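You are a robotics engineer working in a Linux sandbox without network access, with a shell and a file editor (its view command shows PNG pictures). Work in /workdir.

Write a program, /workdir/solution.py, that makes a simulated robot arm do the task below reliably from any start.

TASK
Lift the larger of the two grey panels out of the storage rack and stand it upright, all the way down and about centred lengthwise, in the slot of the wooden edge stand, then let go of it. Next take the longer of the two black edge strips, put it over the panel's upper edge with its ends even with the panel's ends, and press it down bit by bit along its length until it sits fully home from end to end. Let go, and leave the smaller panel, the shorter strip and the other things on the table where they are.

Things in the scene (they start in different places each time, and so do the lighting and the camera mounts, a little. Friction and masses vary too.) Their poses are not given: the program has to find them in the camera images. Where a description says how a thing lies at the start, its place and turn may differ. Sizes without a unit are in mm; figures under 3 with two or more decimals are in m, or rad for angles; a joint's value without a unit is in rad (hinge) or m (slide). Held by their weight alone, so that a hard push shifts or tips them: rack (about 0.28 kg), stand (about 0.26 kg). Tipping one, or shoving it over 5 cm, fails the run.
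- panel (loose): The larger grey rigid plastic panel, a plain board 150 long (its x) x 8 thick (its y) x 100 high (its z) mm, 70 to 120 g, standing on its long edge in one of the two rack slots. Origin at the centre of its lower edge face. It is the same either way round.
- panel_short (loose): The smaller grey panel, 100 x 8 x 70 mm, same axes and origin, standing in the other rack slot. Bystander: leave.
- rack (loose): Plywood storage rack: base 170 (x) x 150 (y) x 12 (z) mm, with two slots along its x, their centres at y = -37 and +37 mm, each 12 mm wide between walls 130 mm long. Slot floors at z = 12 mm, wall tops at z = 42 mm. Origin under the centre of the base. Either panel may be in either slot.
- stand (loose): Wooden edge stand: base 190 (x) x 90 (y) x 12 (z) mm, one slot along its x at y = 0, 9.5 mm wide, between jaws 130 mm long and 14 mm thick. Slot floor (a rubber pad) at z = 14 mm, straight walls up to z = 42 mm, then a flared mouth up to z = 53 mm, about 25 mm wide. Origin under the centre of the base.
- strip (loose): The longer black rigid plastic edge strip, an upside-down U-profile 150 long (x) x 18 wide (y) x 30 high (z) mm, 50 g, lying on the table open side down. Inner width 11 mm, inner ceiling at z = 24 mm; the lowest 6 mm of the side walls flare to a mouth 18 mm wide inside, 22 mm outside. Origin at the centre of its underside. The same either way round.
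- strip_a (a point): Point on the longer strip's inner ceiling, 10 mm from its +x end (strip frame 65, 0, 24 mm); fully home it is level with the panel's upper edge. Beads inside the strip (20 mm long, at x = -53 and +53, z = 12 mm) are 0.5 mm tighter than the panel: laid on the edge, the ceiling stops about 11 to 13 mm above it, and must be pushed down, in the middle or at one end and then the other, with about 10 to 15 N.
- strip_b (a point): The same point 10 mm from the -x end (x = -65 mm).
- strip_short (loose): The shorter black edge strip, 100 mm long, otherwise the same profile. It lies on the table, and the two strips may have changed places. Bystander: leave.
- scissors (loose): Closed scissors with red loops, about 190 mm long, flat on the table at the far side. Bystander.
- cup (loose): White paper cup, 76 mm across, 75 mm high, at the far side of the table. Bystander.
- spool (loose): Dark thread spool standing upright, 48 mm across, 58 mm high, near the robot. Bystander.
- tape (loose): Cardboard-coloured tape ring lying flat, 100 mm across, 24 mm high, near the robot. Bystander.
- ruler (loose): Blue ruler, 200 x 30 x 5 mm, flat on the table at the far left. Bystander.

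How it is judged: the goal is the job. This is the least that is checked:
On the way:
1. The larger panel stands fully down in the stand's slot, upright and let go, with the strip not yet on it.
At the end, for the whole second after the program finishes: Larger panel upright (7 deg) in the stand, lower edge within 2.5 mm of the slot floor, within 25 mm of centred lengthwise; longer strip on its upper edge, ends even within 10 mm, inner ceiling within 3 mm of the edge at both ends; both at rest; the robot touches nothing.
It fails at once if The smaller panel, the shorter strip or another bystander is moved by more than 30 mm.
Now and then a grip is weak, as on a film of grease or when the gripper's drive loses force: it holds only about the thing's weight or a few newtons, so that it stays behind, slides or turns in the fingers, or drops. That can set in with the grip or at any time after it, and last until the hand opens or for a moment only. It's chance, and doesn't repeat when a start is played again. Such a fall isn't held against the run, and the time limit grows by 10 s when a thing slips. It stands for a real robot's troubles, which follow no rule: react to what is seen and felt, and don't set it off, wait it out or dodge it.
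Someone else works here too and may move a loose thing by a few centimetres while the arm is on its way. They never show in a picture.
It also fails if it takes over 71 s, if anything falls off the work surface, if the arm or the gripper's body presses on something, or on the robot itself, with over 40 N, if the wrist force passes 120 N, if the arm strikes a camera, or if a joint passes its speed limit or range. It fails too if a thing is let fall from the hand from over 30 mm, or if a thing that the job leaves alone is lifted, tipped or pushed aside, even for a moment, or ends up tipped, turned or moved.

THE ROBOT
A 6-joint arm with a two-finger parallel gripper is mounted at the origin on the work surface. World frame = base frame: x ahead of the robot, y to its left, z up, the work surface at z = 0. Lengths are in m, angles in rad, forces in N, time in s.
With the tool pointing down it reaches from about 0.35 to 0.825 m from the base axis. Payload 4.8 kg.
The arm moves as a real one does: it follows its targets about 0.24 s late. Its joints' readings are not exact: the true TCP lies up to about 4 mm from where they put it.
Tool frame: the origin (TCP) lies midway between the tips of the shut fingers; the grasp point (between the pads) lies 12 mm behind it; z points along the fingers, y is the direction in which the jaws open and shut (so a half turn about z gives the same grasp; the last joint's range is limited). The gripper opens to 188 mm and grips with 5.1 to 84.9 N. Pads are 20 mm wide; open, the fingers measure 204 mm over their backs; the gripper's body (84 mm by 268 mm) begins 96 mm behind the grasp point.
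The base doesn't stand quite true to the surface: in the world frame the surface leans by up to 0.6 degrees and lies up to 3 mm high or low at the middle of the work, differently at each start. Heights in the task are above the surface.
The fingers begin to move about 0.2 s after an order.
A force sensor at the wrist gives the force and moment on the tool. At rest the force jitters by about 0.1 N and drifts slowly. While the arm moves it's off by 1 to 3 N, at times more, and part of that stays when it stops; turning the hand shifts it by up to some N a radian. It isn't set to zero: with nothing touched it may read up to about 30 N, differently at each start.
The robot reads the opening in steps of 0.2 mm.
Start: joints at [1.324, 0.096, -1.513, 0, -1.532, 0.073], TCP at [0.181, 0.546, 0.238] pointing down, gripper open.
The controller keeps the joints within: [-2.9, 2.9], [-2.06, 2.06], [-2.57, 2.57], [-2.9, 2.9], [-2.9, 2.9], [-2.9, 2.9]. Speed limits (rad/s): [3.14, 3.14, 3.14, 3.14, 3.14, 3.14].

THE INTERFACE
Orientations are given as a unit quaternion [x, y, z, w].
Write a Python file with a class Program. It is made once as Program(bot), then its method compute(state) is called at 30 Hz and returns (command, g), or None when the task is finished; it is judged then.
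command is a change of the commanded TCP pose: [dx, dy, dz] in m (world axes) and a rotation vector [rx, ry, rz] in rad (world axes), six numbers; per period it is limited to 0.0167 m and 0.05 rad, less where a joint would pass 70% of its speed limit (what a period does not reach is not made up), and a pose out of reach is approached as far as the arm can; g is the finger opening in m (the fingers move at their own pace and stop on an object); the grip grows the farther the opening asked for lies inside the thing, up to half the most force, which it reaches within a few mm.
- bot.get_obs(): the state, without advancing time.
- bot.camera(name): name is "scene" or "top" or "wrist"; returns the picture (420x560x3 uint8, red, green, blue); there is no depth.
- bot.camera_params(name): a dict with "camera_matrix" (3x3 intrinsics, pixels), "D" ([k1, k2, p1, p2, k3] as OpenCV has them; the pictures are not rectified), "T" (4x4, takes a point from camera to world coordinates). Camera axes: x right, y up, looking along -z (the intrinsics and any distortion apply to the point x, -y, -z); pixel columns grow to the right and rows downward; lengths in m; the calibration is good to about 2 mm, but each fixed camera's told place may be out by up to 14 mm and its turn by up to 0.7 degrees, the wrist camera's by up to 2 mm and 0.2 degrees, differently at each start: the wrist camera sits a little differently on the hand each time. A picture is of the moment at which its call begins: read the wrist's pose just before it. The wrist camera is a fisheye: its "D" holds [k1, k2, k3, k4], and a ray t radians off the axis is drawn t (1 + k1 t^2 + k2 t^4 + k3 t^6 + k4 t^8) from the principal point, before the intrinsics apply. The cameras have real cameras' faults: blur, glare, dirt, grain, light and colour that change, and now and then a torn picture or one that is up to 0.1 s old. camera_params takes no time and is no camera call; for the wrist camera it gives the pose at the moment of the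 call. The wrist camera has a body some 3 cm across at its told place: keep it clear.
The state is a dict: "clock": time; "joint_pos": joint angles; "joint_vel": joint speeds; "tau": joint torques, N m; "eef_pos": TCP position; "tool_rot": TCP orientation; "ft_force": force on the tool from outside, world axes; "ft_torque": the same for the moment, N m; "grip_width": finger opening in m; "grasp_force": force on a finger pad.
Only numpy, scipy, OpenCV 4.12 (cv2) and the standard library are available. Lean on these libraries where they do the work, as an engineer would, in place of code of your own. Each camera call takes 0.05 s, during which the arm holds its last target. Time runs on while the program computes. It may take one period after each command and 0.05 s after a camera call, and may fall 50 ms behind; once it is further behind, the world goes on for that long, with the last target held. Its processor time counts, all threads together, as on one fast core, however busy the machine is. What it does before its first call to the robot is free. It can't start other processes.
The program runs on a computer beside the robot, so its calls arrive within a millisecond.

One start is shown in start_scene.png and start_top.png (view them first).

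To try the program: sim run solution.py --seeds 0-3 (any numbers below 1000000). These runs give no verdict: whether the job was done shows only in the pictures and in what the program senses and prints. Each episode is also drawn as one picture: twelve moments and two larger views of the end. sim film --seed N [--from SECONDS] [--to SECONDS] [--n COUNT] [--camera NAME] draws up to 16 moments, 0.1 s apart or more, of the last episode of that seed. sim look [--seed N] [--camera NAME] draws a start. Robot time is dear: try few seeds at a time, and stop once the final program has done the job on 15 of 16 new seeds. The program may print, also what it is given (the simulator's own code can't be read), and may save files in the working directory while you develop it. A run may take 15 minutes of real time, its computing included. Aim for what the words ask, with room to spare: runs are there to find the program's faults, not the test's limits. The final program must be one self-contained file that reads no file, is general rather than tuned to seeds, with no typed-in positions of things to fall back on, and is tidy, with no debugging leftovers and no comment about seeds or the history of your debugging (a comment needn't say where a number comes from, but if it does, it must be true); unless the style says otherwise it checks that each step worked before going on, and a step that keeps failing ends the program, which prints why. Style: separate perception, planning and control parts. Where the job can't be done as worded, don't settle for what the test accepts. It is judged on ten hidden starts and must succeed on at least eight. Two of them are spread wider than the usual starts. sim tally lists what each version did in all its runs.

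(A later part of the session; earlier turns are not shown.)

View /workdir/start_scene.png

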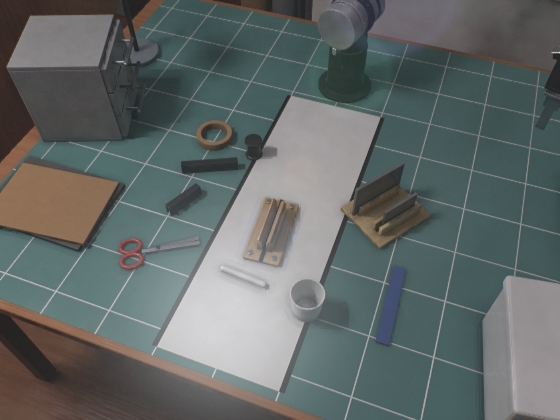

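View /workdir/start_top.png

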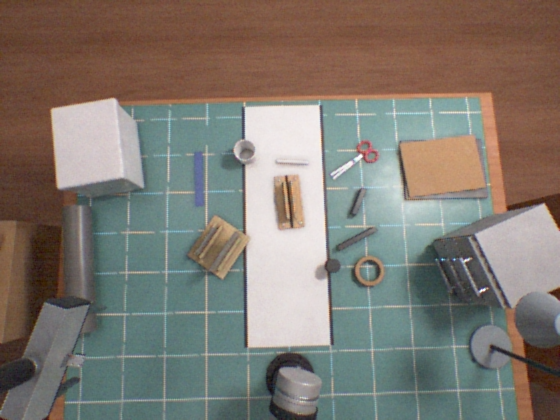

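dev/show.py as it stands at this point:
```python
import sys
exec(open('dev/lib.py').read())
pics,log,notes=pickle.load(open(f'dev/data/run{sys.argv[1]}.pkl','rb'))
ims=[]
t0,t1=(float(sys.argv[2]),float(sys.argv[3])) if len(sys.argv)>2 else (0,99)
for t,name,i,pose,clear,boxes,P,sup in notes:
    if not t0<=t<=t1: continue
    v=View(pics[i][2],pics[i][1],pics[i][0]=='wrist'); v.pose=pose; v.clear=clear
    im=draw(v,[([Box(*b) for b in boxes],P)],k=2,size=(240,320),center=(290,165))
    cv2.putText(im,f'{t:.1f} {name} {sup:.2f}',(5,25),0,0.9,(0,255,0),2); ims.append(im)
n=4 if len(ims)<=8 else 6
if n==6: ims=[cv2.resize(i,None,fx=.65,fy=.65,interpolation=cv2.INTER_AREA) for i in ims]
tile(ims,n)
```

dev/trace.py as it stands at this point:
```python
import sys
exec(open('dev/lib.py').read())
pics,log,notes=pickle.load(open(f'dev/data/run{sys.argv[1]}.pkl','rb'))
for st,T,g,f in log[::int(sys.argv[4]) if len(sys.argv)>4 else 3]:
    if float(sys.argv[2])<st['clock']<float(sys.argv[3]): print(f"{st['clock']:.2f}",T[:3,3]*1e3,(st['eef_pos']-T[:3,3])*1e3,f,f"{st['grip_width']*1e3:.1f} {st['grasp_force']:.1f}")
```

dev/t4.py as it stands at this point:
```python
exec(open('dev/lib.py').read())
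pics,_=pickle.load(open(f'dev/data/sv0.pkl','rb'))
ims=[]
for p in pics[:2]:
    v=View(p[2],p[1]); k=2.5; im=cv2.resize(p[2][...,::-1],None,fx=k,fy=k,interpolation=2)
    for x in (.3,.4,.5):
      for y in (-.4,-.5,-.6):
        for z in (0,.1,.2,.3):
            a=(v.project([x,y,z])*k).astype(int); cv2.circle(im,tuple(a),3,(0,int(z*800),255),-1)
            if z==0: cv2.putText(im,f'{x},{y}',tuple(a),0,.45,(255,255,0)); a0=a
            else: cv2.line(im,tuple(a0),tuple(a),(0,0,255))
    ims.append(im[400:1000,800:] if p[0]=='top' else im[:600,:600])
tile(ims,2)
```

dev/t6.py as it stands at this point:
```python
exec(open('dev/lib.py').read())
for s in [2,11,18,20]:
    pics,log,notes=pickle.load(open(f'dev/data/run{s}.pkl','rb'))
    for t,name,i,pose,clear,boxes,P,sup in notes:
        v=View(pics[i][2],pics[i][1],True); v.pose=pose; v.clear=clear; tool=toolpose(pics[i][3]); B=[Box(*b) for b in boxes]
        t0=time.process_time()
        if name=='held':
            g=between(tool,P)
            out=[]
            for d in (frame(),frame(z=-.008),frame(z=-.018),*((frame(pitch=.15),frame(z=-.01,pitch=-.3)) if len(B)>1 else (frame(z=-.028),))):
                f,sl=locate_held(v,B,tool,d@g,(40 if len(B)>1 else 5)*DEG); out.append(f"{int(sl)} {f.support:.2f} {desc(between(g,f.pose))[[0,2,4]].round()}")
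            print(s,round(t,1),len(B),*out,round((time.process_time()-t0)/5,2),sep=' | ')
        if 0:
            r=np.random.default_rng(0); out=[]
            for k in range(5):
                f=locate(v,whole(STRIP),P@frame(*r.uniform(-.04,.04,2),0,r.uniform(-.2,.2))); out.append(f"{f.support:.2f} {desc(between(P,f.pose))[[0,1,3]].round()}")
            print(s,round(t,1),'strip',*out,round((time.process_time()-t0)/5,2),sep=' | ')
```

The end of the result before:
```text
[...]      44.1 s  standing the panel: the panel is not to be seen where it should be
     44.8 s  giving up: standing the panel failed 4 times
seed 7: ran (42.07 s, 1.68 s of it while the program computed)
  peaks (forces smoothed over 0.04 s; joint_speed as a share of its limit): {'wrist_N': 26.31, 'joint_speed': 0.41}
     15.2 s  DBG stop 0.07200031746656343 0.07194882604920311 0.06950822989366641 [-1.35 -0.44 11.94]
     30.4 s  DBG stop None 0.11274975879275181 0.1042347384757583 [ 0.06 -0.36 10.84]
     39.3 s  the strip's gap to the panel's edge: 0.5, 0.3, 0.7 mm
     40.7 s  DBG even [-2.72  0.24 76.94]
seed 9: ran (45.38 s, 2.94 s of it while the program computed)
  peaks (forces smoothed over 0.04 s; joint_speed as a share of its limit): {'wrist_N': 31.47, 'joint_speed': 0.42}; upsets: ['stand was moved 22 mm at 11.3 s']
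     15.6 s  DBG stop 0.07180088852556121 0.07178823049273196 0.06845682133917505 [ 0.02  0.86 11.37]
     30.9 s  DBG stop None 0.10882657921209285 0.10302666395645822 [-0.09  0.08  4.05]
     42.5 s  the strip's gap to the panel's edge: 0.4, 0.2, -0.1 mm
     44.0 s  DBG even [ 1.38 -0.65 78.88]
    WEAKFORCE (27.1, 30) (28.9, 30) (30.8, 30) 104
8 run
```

```bash
cd /workdir; awk '/^seed 6:/,/^seed 7:/' dev/out.txt | head -40; python3 dev/show.py 6 8 38
```

View /workdir/dev/m.png

```bash
cd /workdir; cp $(ls -t pics/film_*_6.png | head -1) dev/m2.png
```

View /workdir/dev/m2.png

```text
seed 6: ran (46.08 s, 3.08 s of it while the program computed)
  peaks (forces smoothed over 0.04 s; joint_speed as a share of its limit): {'wrist_N': 13.56, 'joint_speed': 0.39}
  printed:
         4.1 rack   [580.86 393.     5.54 164.41  -0.04   0.03] sup 0.75 sc 154 [0.47 0.28 1.41]
         4.1 panel  [574.31 356.57  17.76 164.55  -0.05   0.01] sup 0.91 sc 51 [1.03 0.83 1.41]
         8.7 rack   [581.52 391.68   7.93 164.49  -0.14  -0.11] sup 0.69 sc 107 [0.26 0.23 0.7 ]
         8.7 panel  [575.45 354.36  19.38 164.52  -0.12   0.08] sup 0.88 sc 55 [0.5  0.6  0.92]
        11.5 held   [  0.36  -0.06  60.31 -89.94   0.   179.97] sup 0.74 sc 49 [0.3  0.26 0.82]
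        14.5 stand  [539.65 114.81   2.06 -17.95  -0.    -0.03] sup 0.91 sc 101 [0.58 0.21 1.73]
        14.5 held   [  0.07  -0.13  60.45 -89.91   0.01 179.95] sup 0.89 sc 67 [0.27 0.26 0.79]
        17.2 held   [  1.39  -0.07  60.22 -89.96   0.01 179.55] sup 0.72 sc 46 [0.37 0.29 0.91]
        17.2 stand  [539.48 112.6    4.36 -18.02  -0.02  -0.02] sup 0.86 sc 51 [0.4  0.3  1.22]
     18.4 s  DBG stop 0.10855830706428488 0.10846271397103585 0.07858924447895865 [-1.94  0.81 13.7 ]
     18.4 s  standing the panel: the panel jammed 30 mm short
        21.5 stand  [538.5  113.07   3.12 -17.99  -0.01  -0.03] sup 0.90 sc 95 [0.55 0.22 1.67]
        21.5 held   [  0.2   -0.13  60.69 -89.9    0.01 179.78] sup 0.88 sc 66 [0.27 0.26 0.79]
        24.2 held   [  1.49  -0.09  60.48 -89.95   0.01 179.42] sup 0.69 sc 42 [0.38 0.29 0.92]
        24.2 stand  [538.71 110.85   4.12 -17.96  -0.01  -0.01] sup 0.87 sc 52 [0.4  0.31 1.23]
     25.4 s  DBG stop 0.10862057871582093 0.10855512323050985 0.07861434306466251 [-0.61  1.63 11.21]
     25.4 s  standing the panel: the panel jammed 30 mm short
        28.5 stand  [538.14 112.25   2.61 -18.19  -0.    -0.02] sup 0.90 sc 96 [0.58 0.22 1.77]
        28.5 held   [  0.18  -0.14  60.91 -89.89   0.01 179.71] sup 0.87 sc 65 [0.27 0.26 0.79]
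        31.2 held   [  0.76  -0.12  61.15 -89.93   0.01 179.64] sup 0.60 sc 31 [0.38 0.28 0.88]
        31.2 stand  [538.27 110.07   4.08 -18.2   -0.01   0.  ] sup 0.88 sc 65 [0.4  0.28 1.15]
     33.6 s  DBG stop 0.08071597226664931 0.08069141832242874 0.07922727507489746 [-1.52  1.16 12.82]
        37.2 stand  [537.82 112.71   4.27 -18.2   -0.08  -0.41] sup 0.66 sc 90 [0.51 0.23 1.48]
        37.2 panel  [537.45 113.02  18.21 -18.28  -0.08  -0.71] sup 0.49 sc 15 [0.84 0.85 1.38]
        37.2 panel  [537.46 113.05  18.23 -18.3   -0.08  -0.69] sup 0.44 sc 10 [0.88 0.91 1.45]
     37.2 s  standing the panel: the panel is not to be seen where it should be
        37.6 stand  [537.69 112.47   4.31 -18.17  -0.15  -0.71] sup 0.68 sc 93 [0.48 0.23 1.48]
        37.6 panel  [537.7  112.28  18.22 -17.18  -0.18   2.48] sup 0.55 sc 16 [0.94 0.73 1.45]
        37.6 panel  [537.44 112.7   18.35 -18.21  -0.15  -0.84] sup 0.43 sc 9 [0.89 0.92 1.47]
        40.4 rack   [580.08 392.9    8.63 164.39  -0.06  -0.13] sup 0.66 sc 111 [0.39 0.27 1.25]
        40.4 panel  [553.18 361.11  20.62 164.57  -0.04  -1.37] sup 0.55 sc 29 [1.15 0.78 1.47]
        40.4 panel  [553.09 360.71  20.67 164.54  -0.04  -1.13] sup 0.61 sc 38 [1.13 0.69 1.46]
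        44.1 rack   [581.72 393.63   8.38 163.43  -0.23  -0.34] sup 0.63 sc 114 [0.26 0.19 0.6 ]
        44.1 panel  [578.19 356.59  19.83 163.71  -0.25   3.19] sup 0.45 sc 11 [1.28 0.87 1.48]
        44.1 panel  [578.95 356.35  19.82 163.69  -0.25   3.21] sup 0.42 sc 8 [1.74 0.9  1.49]
     44.1 s  standing the panel: the panel is not to be seen where it should be
     44.8 s  giving up: standing the panel failed 4 times
```

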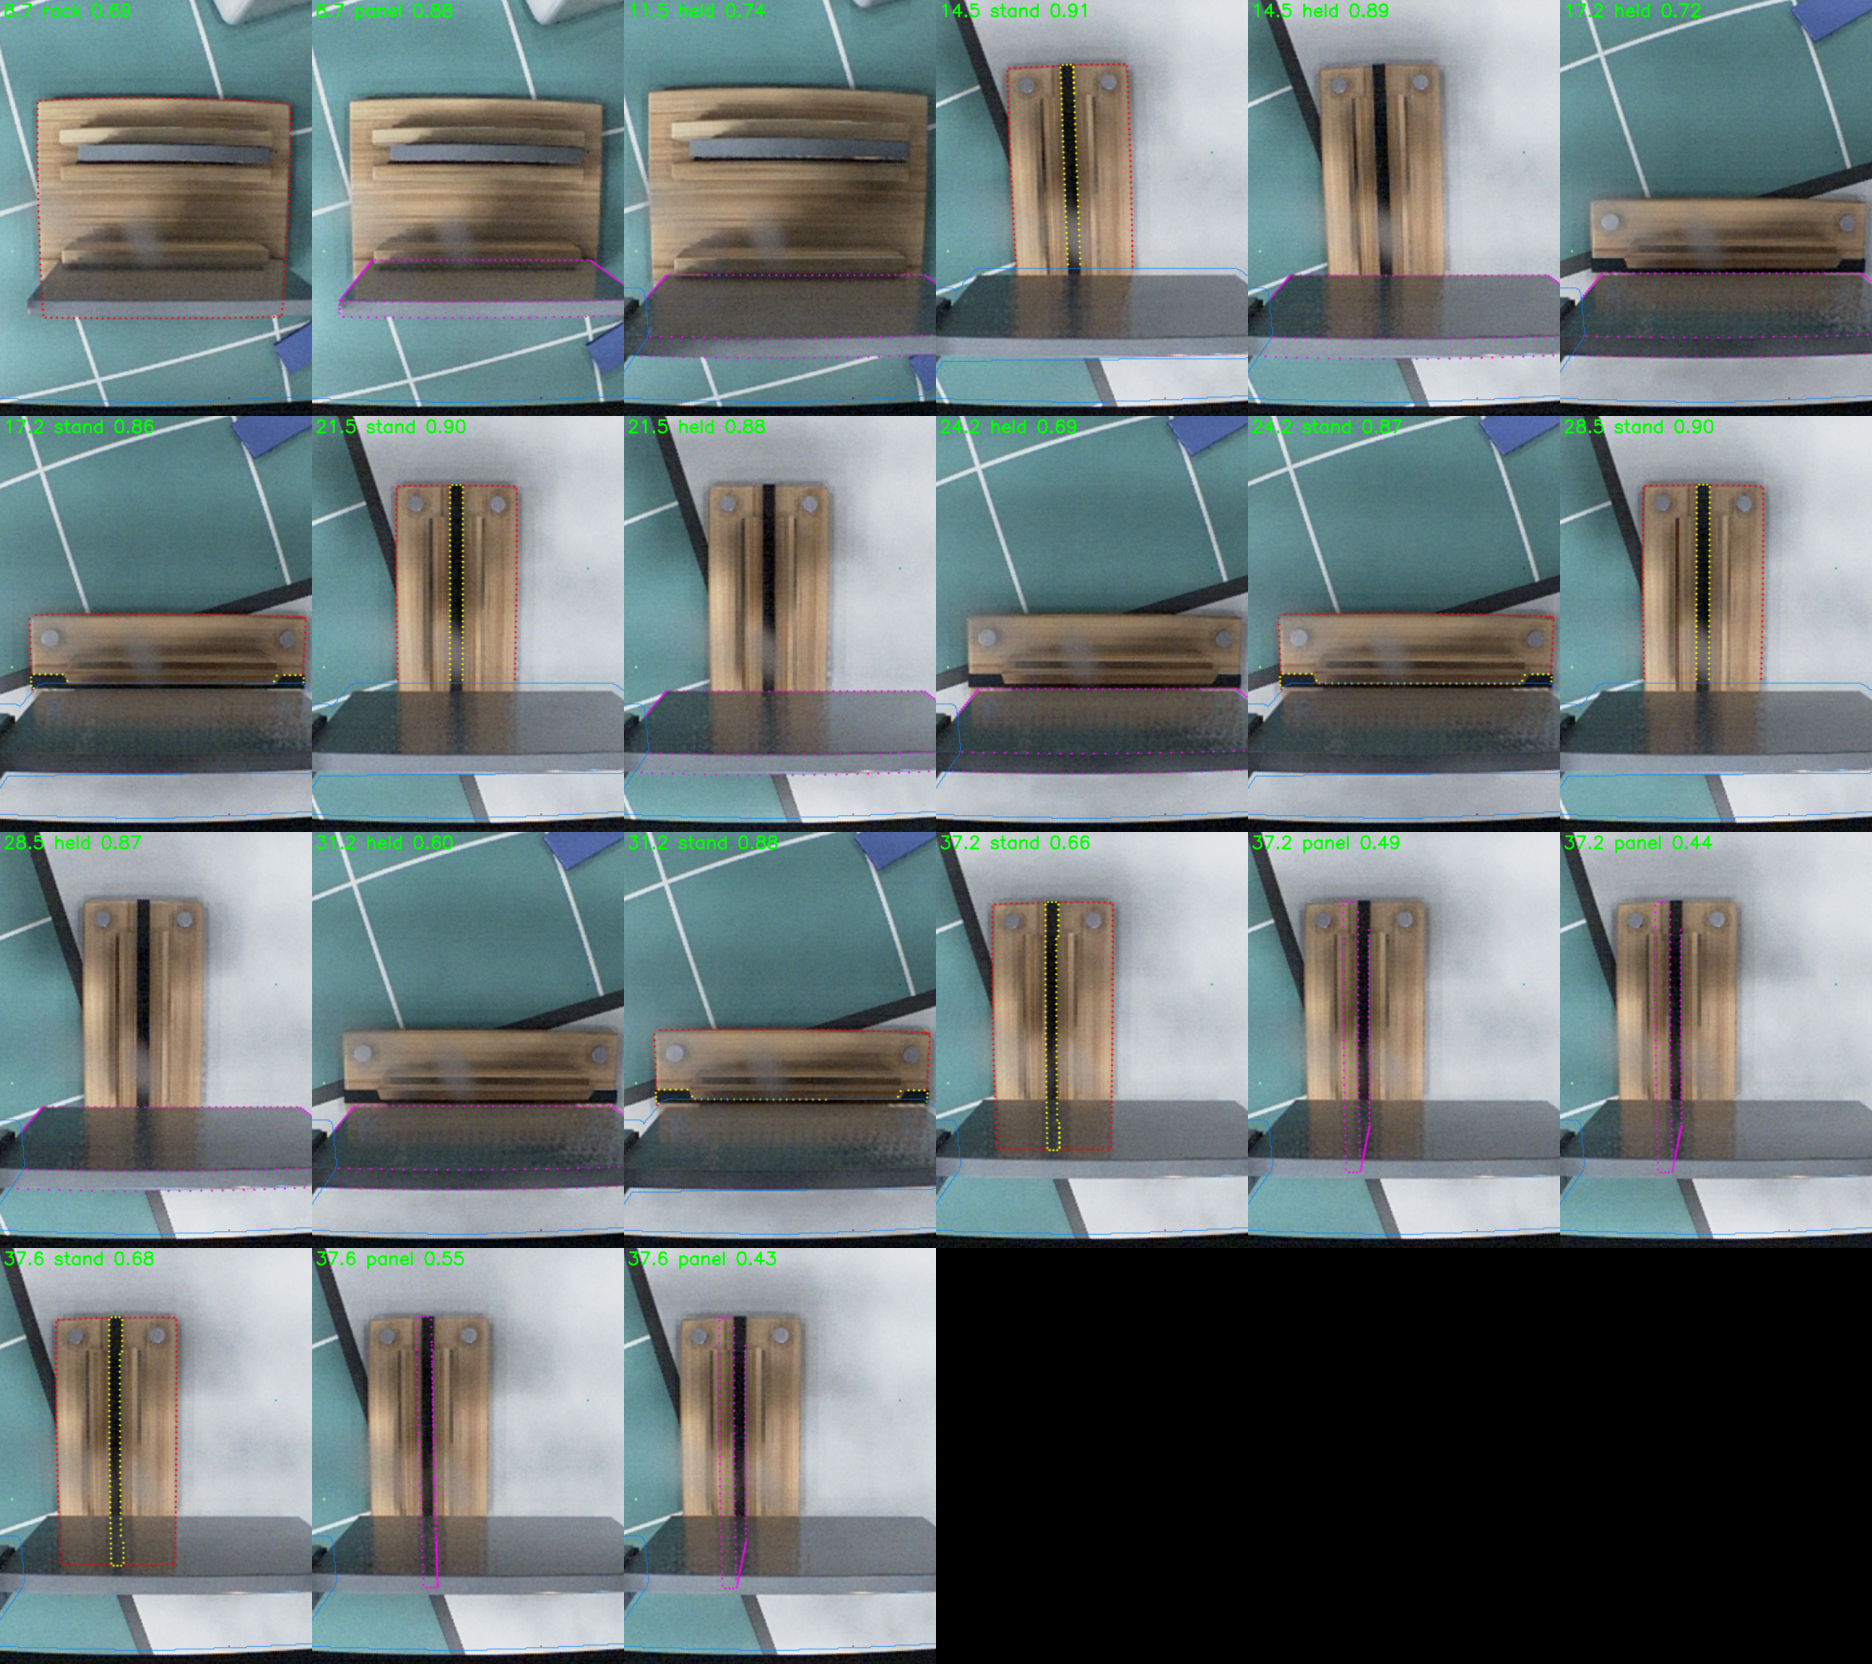

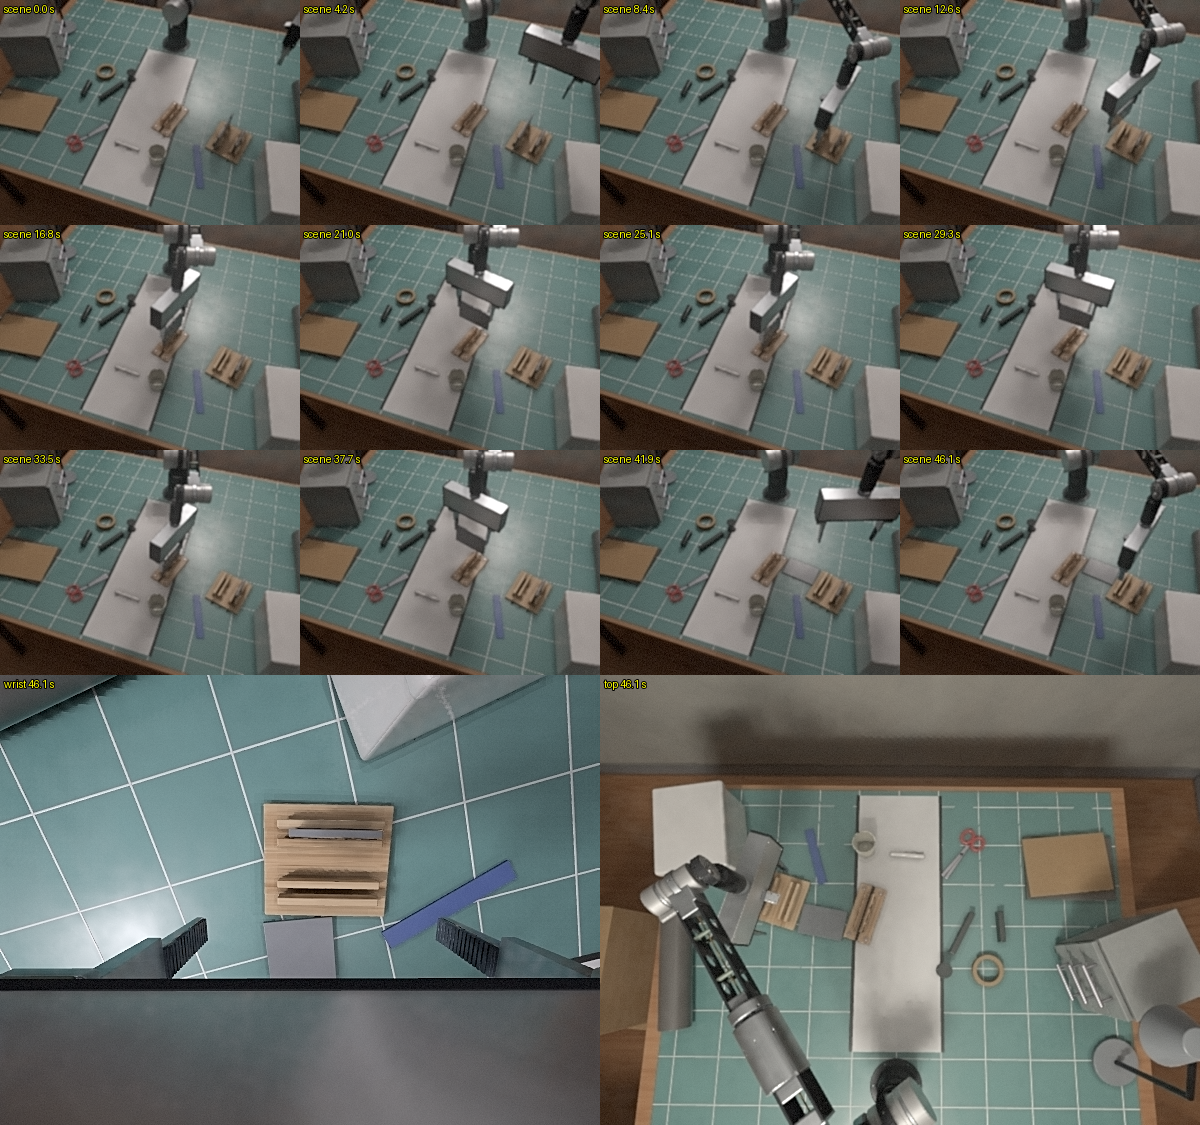

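```bash
cd /workdir; cat > dev/t4.py <<'E'
exec(open('dev/lib.py').read())
pics,_=pickle.load(open(f'dev/data/sv0.pkl','rb'))
ims=[]
for p in [pics[0],pics[1],pics[3]]:
    v=View(p[2],p[1],p[0]=='wrist'); k=2.5; im=cv2.resize(p[2][...,::-1],None,fx=k,fy=k,interpolation=2)
    for x in (.65,.7):
      for y in (.55,.6):
        for z in (0,.05,.1,.15,.2,.25):
            a=(v.project([x,y,z])*k).astype(int); cv2.circle(im,tuple(a),3,(0,int(z*1000),255),-1)
            if z==0: cv2.putText(im,f'{x},{y}',tuple(a),0,.45,(255,0,0)); a0=a
            else: cv2.line(im,tuple(a0),tuple(a),(0,0,255))
    ims.append(im[100:700,:600] if p[0]=='top' else im[450:1050,800:1400] if p[0]=='scene' else im[:600,:600])
tile(ims,3)
for s in [0,1,2,3,4,5,6,7,9,11,18,19,20]:
    pics,log,notes=pickle.load(open(f'dev/data/run{s}.pkl','rb'))
    D=furniture_distance([View(p[2],p[1]) for p in pics[:2]])
    at=lambda x,y:round(1e3*D[tuple(np.round((np.array([x,y])-GRID[0,0])/CELL).astype(int))])
    print(s,[at(.43,-.52),at(.35,-.5),at(.3,-.52)],[at(.66,.55),at(.75,.55)])
E
python3 dev/t4.py
```

View /workdir/dev/m.png

```text
0 [22, 42, 36] [13, -20]
1 [16, 48, 40] [-4, 4]
2 [16, 38, 34] [-28, -16]
3 [56, 60, 46] [-54, -60]
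4 [57, 68, 55] [-36, -24]
5 [28, 64, 62] [6, -28]
6 [28, 52, 38] [-36, -24]
7 [12, 34, 30] [-28, -16]
9 [8, 34, 30] [4, -16]
11 [90, 80, 64] [-38, -32]
18 [4, 30, 26] [-8, -20]
19 [50, 40, 20] [-24, -12]
20 [76, 98, 90] [-34, -28]
```

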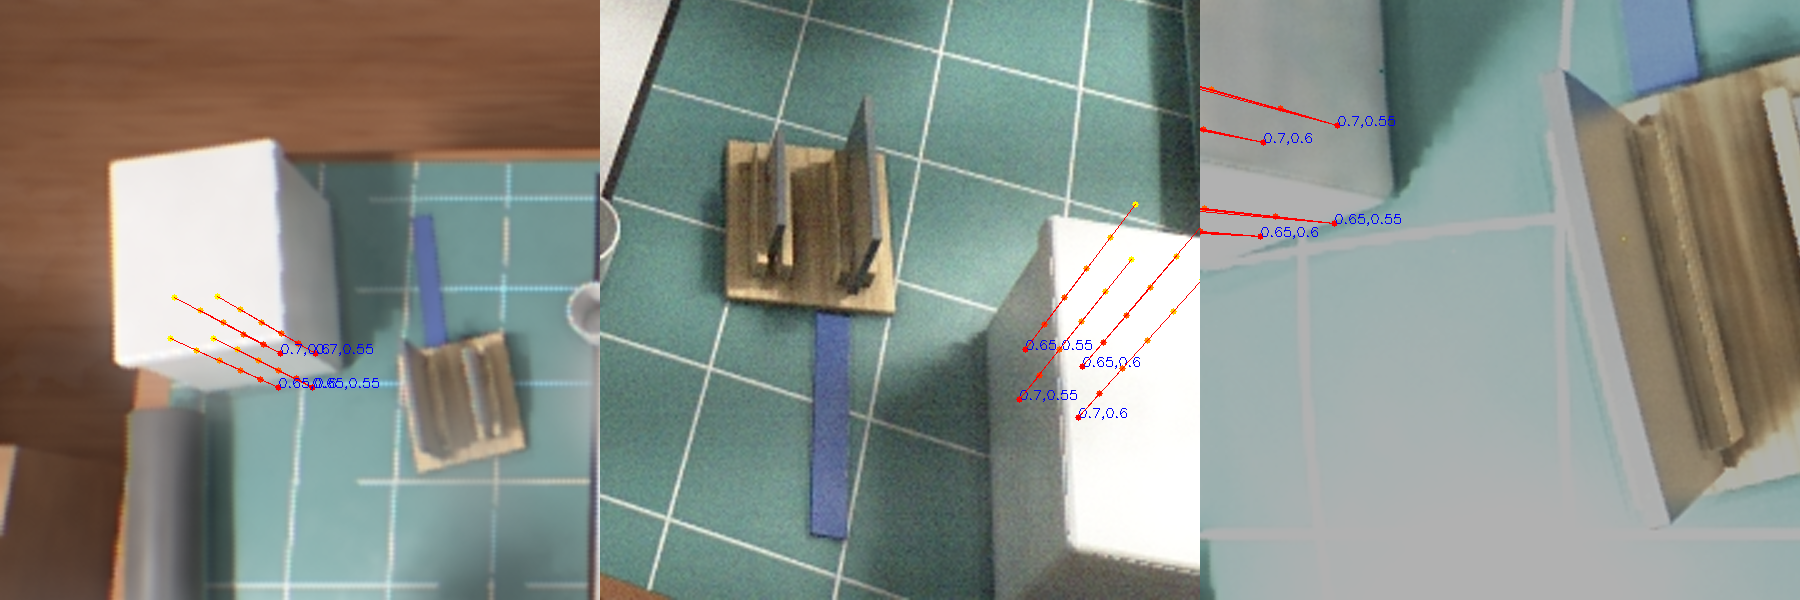

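```bash
cd /workdir; python3 dev/trace.py 0 25.8 28.2 3; echo; python3 dev/trace.py 5 26 31 6; echo;  python3 dev/trace.py 1 25 26.5 4; cat > dev/t7.py <<'E'
exec(open('dev/lib.py').read())
for s in [0,1,2,3,4,5,6,7,9,11,18,19,20]:
    pics,log,notes=pickle.load(open(f'dev/data/run{s}.pkl','rb'))
    out=[]
    for p in pics[2:5]:
        tool=toolpose(p[3]); half=p[3]['grip_width']*500; view=View(p[2],p[1],True)
        pads = whole(both_sides(19, half, half + 3, -62, 0, BLACK))
        view.hide(both_sides(20, half + 4, half + 20, -100, 0, GREY), tool, margin=1)
        (pose, _), = search(view, pads, tool, (3 * MM, 3 * MM), [0], 0.5 * MM)
        fit = refine(view, pads, pose, np.array([3 * MM, 3 * MM, 2 * MM, 0.01 * DEG, 0.01 * DEG, 0.1 * DEG]))
        out.append(f"{half:.0f} {desc(between(tool,fit.pose))[:3]} {fit.support:.2f}")
    print(s,*out,sep=' | ')
E
python3 dev/t7.py
```

```text
25.81 [ 478.62 -274.25   19.27] [-0.   -0.08  0.84] [-0.02  0.33  0.15] 34.0 0.0
25.91 [ 478.62 -274.25   19.27] [ 0.02 -0.08  0.43] [-0.15  0.34  0.2 ] 34.0 0.0
26.01 [ 478.62 -274.25   19.27] [ 0.02 -0.08  0.24] [-0.21  0.09  0.17] 25.7 0.0
26.11 [ 478.62 -274.25   19.27] [ 0.   -0.09  0.18] [0.07 0.07 0.63] 17.7 42.4
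26.21 [ 478.62 -274.25   20.05] [ 0.01 -0.09 -0.59] [-0.12  0.21  0.7 ] 17.7 42.5
26.31 [ 478.62 -274.25   27.53] [ 0.02 -0.1  -8.06] [-0.18  0.01  0.81] 17.7 42.4
26.41 [ 478.62 -274.25   31.77] [ -0.03  -0.07 -12.3 ] [ 0.43 -0.05  0.55] 17.7 42.5
26.51 [ 478.62 -274.25   31.77] [ -2.64   1.18 -11.66] [ 0.09  0.1  -0.76] 17.7 42.4
26.61 [ 478.62 -274.25   31.77] [-3.58  1.62 -8.22] [-0.35  0.22 -0.66] 17.7 42.4
26.71 [ 478.62 -274.25   31.77] [-1.96  0.85 -4.61] [-0.14  0.45 -0.65] 17.7 42.4
26.81 [ 478.62 -274.25   31.77] [-0.75  0.28 -2.44] [ 0.08 -0.22 -0.83] 17.7 42.5
26.96 [ 478.62 -274.25   35.04] [-0.4   0.12 -4.24] [-0.18  0.05 -0.53] 17.7 42.5
27.06 [ 478.62 -274.25   50.17] [ -0.37   0.11 -18.64] [ 0.12  0.02 -1.19] 17.7 42.5
27.16 [ 478.62 -274.25   73.77] [ -0.72   0.28 -38.38] [-0.05 -0.05 -1.96] 17.7 42.4
27.26 [ 478.62 -274.25  101.57] [ -0.53   0.2  -55.13] [ 0.21  0.26 -2.21] 17.9 19.4
27.36 [ 478.62 -274.25  129.26] [  0.1   -0.09 -64.6 ] [ 0.13  0.91 -1.96] 17.9 12.0
27.46 [ 478.59 -273.95  152.56] [  0.68  -0.66 -64.85] [-0.43  0.31 -0.91] 17.9 11.9
27.56 [ 477.71 -264.35  167.18] [  2.07 -10.5  -54.52] [ 0.56  0.43 -0.67] 17.9 11.9
27.66 [ 475.79 -243.62  170.  ] [  3.43 -30.91 -34.32] [0.3  0.07 0.69] 17.9 11.9
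27.76 [ 473.15 -215.01  170.  ] [  2.94 -56.51 -17.17] [-0.91 -1.59  0.59] 17.9 11.9
27.86 [ 470.08 -181.73  170.  ] [  7.52 -73.33  -5.31] [2.08 1.55 0.28] 17.9 11.9
27.96 [ 466.88 -147.02  170.  ] [  9.37 -84.43  -0.19] [-0.06 -2.34 -0.64] 17.9 11.9
28.06 [ 463.84 -114.1   170.  ] [ 10.61 -88.16   2.24] [ 0.88 -0.31  0.46] 17.9 11.9
28.16 [461.27 -86.2  170.  ] [ 10.93 -84.15   3.41] [ 0.71  0.67 -0.67] 17.9 11.9

26.07 [ 531.14 -357.42   42.48] [ 0.49 -0.33 24.74] [-0.4   0.02  1.28] 34.0 0.0
26.27 [ 531.14 -357.39   32.59] [-0.35 -0.11 16.97] [-0.17  0.7  -0.73] 34.0 0.0
26.48 [ 531.14 -357.39   20.59] [-0.12 -0.24 16.07] [ 0.21  0.04 -0.98] 34.0 0.0
26.68 [ 531.14 -357.39   13.59] [-0.09 -0.25 10.92] [ 0.05  0.17 -0.21] 34.0 0.0
26.88 [ 531.14 -357.39   13.59] [-0.25 -0.17  2.69] [ 0.09 -0.   -0.15] 34.0 0.0
27.07 [ 531.14 -357.39   13.59] [-0.1  -0.27  0.7 ] [ 0.29 -0.21 -0.32] 34.0 0.0
27.27 [ 531.14 -357.39   13.59] [-0.11 -0.26  0.21] [ 0.15 -0.07 -0.18] 19.0 0.0
27.48 [ 531.14 -357.39   16.35] [-0.18 -0.33 -2.58] [ 0.   -0.09  0.06] 17.7 42.5
27.68 [ 531.14 -357.39   26.09] [ -0.6   -0.12 -12.28] [ 0.63 -0.33  0.08] 17.7 42.4
27.88 [ 531.14 -357.39   26.09] [-3.58  1.63 -7.7 ] [-0.41  0.   -1.24] 17.7 42.4
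28.07 [ 531.14 -357.39   26.09] [-0.75 -0.03 -2.25] [-0.44 -0.16 -0.01] 17.7 42.4
28.32 [ 531.14 -357.39   44.54] [ -0.47  -0.18 -18.68] [ 0.21 -0.15 -1.27] 17.7 42.5
28.52 [ 531.14 -357.39   96.58] [ -0.69  -0.04 -55.86] [-0.52  0.7  -2.26] 17.7 42.5
28.73 [ 531.14 -357.34  149.47] [  0.44  -0.76 -66.72] [-1.32 -0.42 -1.47] 17.7 42.4
28.93 [ 532.44 -333.28  170.  ] [ -0.15 -24.52 -37.58] [-0.25 -1.33 -0.48] 17.7 42.5
29.12 [ 535.43 -277.81  170.  ] [ -4.18 -65.27  -7.11] [-1.06 -2.31 -1.81] 17.7 42.5
29.32 [ 539.13 -209.13  170.  ] [ -2.31 -87.34   1.97] [-0.33 -0.47 -0.83] 17.7 42.4
29.52 [ 542.56 -145.46  170.  ] [ -2.47 -87.39   3.89] [ 0.23  0.43 -0.83] 17.7 42.4
29.73 [ 544.74 -104.99  170.  ] [  0.22 -61.36   4.3 ] [-0.78 -0.4  -1.58] 17.7 42.5
29.93 [545.05 -99.15 170.  ] [  1.66 -20.94   4.31] [-0.62  0.39 -0.19] 17.7 42.5
30.12 [545.05 -99.15 170.  ] [ 1.14 -4.18  2.46] [ 0.03  1.03 -0.77] 17.7 42.5
30.32 [545.05 -99.15 170.  ] [ 0.24 -1.24  0.77] [ 0.07  0.18 -0.56] 17.7 42.5
30.83 [549.92 -95.28 167.56] [-4.89 -4.03  2.46] [ 0.15  0.02 -0.5 ] 17.7 42.4

25.05 [ 468.12 -300.68   15.33] [-0.08  0.07  2.11] [-0.01 -0.16 -0.11] 34.0 0.0
25.18 [ 468.12 -300.68   15.33] [0.01 0.04 0.81] [0.11 0.14 0.15] 34.0 0.0
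25.32 [ 468.12 -300.68   15.33] [0.02 0.03 0.32] [0.3  0.2  0.29] 34.0 0.0
25.45 [ 468.12 -300.68   15.33] [0.03 0.03 0.16] [-0.18  0.15  0.32] 17.7 42.4
25.58 [ 468.12 -300.68   16.11] [ 0.02  0.02 -0.62] [-0.12  0.35  0.57] 17.7 42.4
25.72 [ 468.12 -300.68   26.02] [ -0.04   0.03 -10.58] [-0.09  0.13  0.4 ] 17.9 2.8
25.85 [ 468.12 -300.68   27.83] [ -1.71   0.97 -12.29] [ 0.48  0.21 -0.4 ] 17.9 2.6
25.98 [ 468.12 -300.68   27.83] [-3.32  1.81 -8.15] [-0.26  0.37 -0.02] 17.9 2.6
26.12 [ 468.12 -300.68   27.83] [-1.78  0.83 -3.74] [ 0.25 -0.04 -0.17] 17.9 2.6
26.25 [ 468.12 -300.68   26.83] [-0.97  0.31 -0.62] [ 0.09  0.08 -0.07] 17.9 2.6
26.43 [ 468.12 -300.68   22.83] [-0.48  0.08  4.31] [ 0.02 -0.07  0.13] 17.9 2.6
0 | 94 [-1.41 -0.06 -2.16] 0.90 | 60 [-1.    0.18 -1.24] 0.83 | 60 [-1.03  0.15 -1.3 ] 0.84
1 | 94 [-0.93 -1.72 -2.34] 0.97 | 60 [-1.06 -1.84 -1.43] 0.90 | 60 [-1.05 -1.83 -1.43] 0.91
2 | 94 [-1.91 -0.09 -1.17] 0.94 | 60 [-1.81 -0.16 -1.28] 0.96 | 22 [-1.47 -0.32 -0.26] 0.88
3 | 94 [-0.16 -0.24 -2.66] 0.94 | 60 [-0.3  -0.6  -1.96] 0.90 | 60 [-0.31 -0.61 -1.97] 0.90
4 | 94 [ 0.38 -0.52 -0.66] 0.92 | 60 [ 0.37 -0.31 -0.31] 0.92 | 60 [ 0.35 -0.33 -0.34] 0.92
5 | 94 [ 1.43 -0.06 -1.31] 0.94 | 60 [ 1.32 -0.29 -1.21] 0.94 | 60 [ 1.32 -0.28 -1.18] 0.94
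6 | 94 [-0.43  0.05 -2.89] 0.93 | 60 [-0.45  0.19 -2.11] 0.91 | 60 [-0.43  0.19 -2.07] 0.91
7 | 94 [-0.32 -0.73 -2.28] 0.96 | 60 [-0.55 -1.   -1.62] 0.85 | 60 [-0.54 -0.99 -1.62] 0.86
9 | 94 [-0.34  0.3  -2.13] 0.94 | 60 [-0.24  0.26 -1.74] 0.94 | 60 [-0.24  0.26 -1.73] 0.94
11 | 94 [-1.66  0.17 -1.16] 0.82 | 60 [-1.59  0.33 -1.38] 0.91 | 22 [-1.44  0.17 -0.68] 0.77
18 | 94 [-1.57 -0.29 -2.52] 0.93 | 60 [-1.56 -0.19 -1.91] 0.91 | 60 [-1.53 -0.18 -1.9 ] 0.90
19 | 94 [-0.72 -1.61 -1.52] 0.92 | 60 [-0.73 -1.56 -1.3 ] 0.91 | 60 [-0.73 -1.57 -1.24] 0.90
20 | 94 [-0.14 -0.38 -2.64] 0.94 | 60 [-0.14 -0.28 -2.1 ] 0.90 | 22 [ 0.16 -0.34 -0.42] 0.66
```

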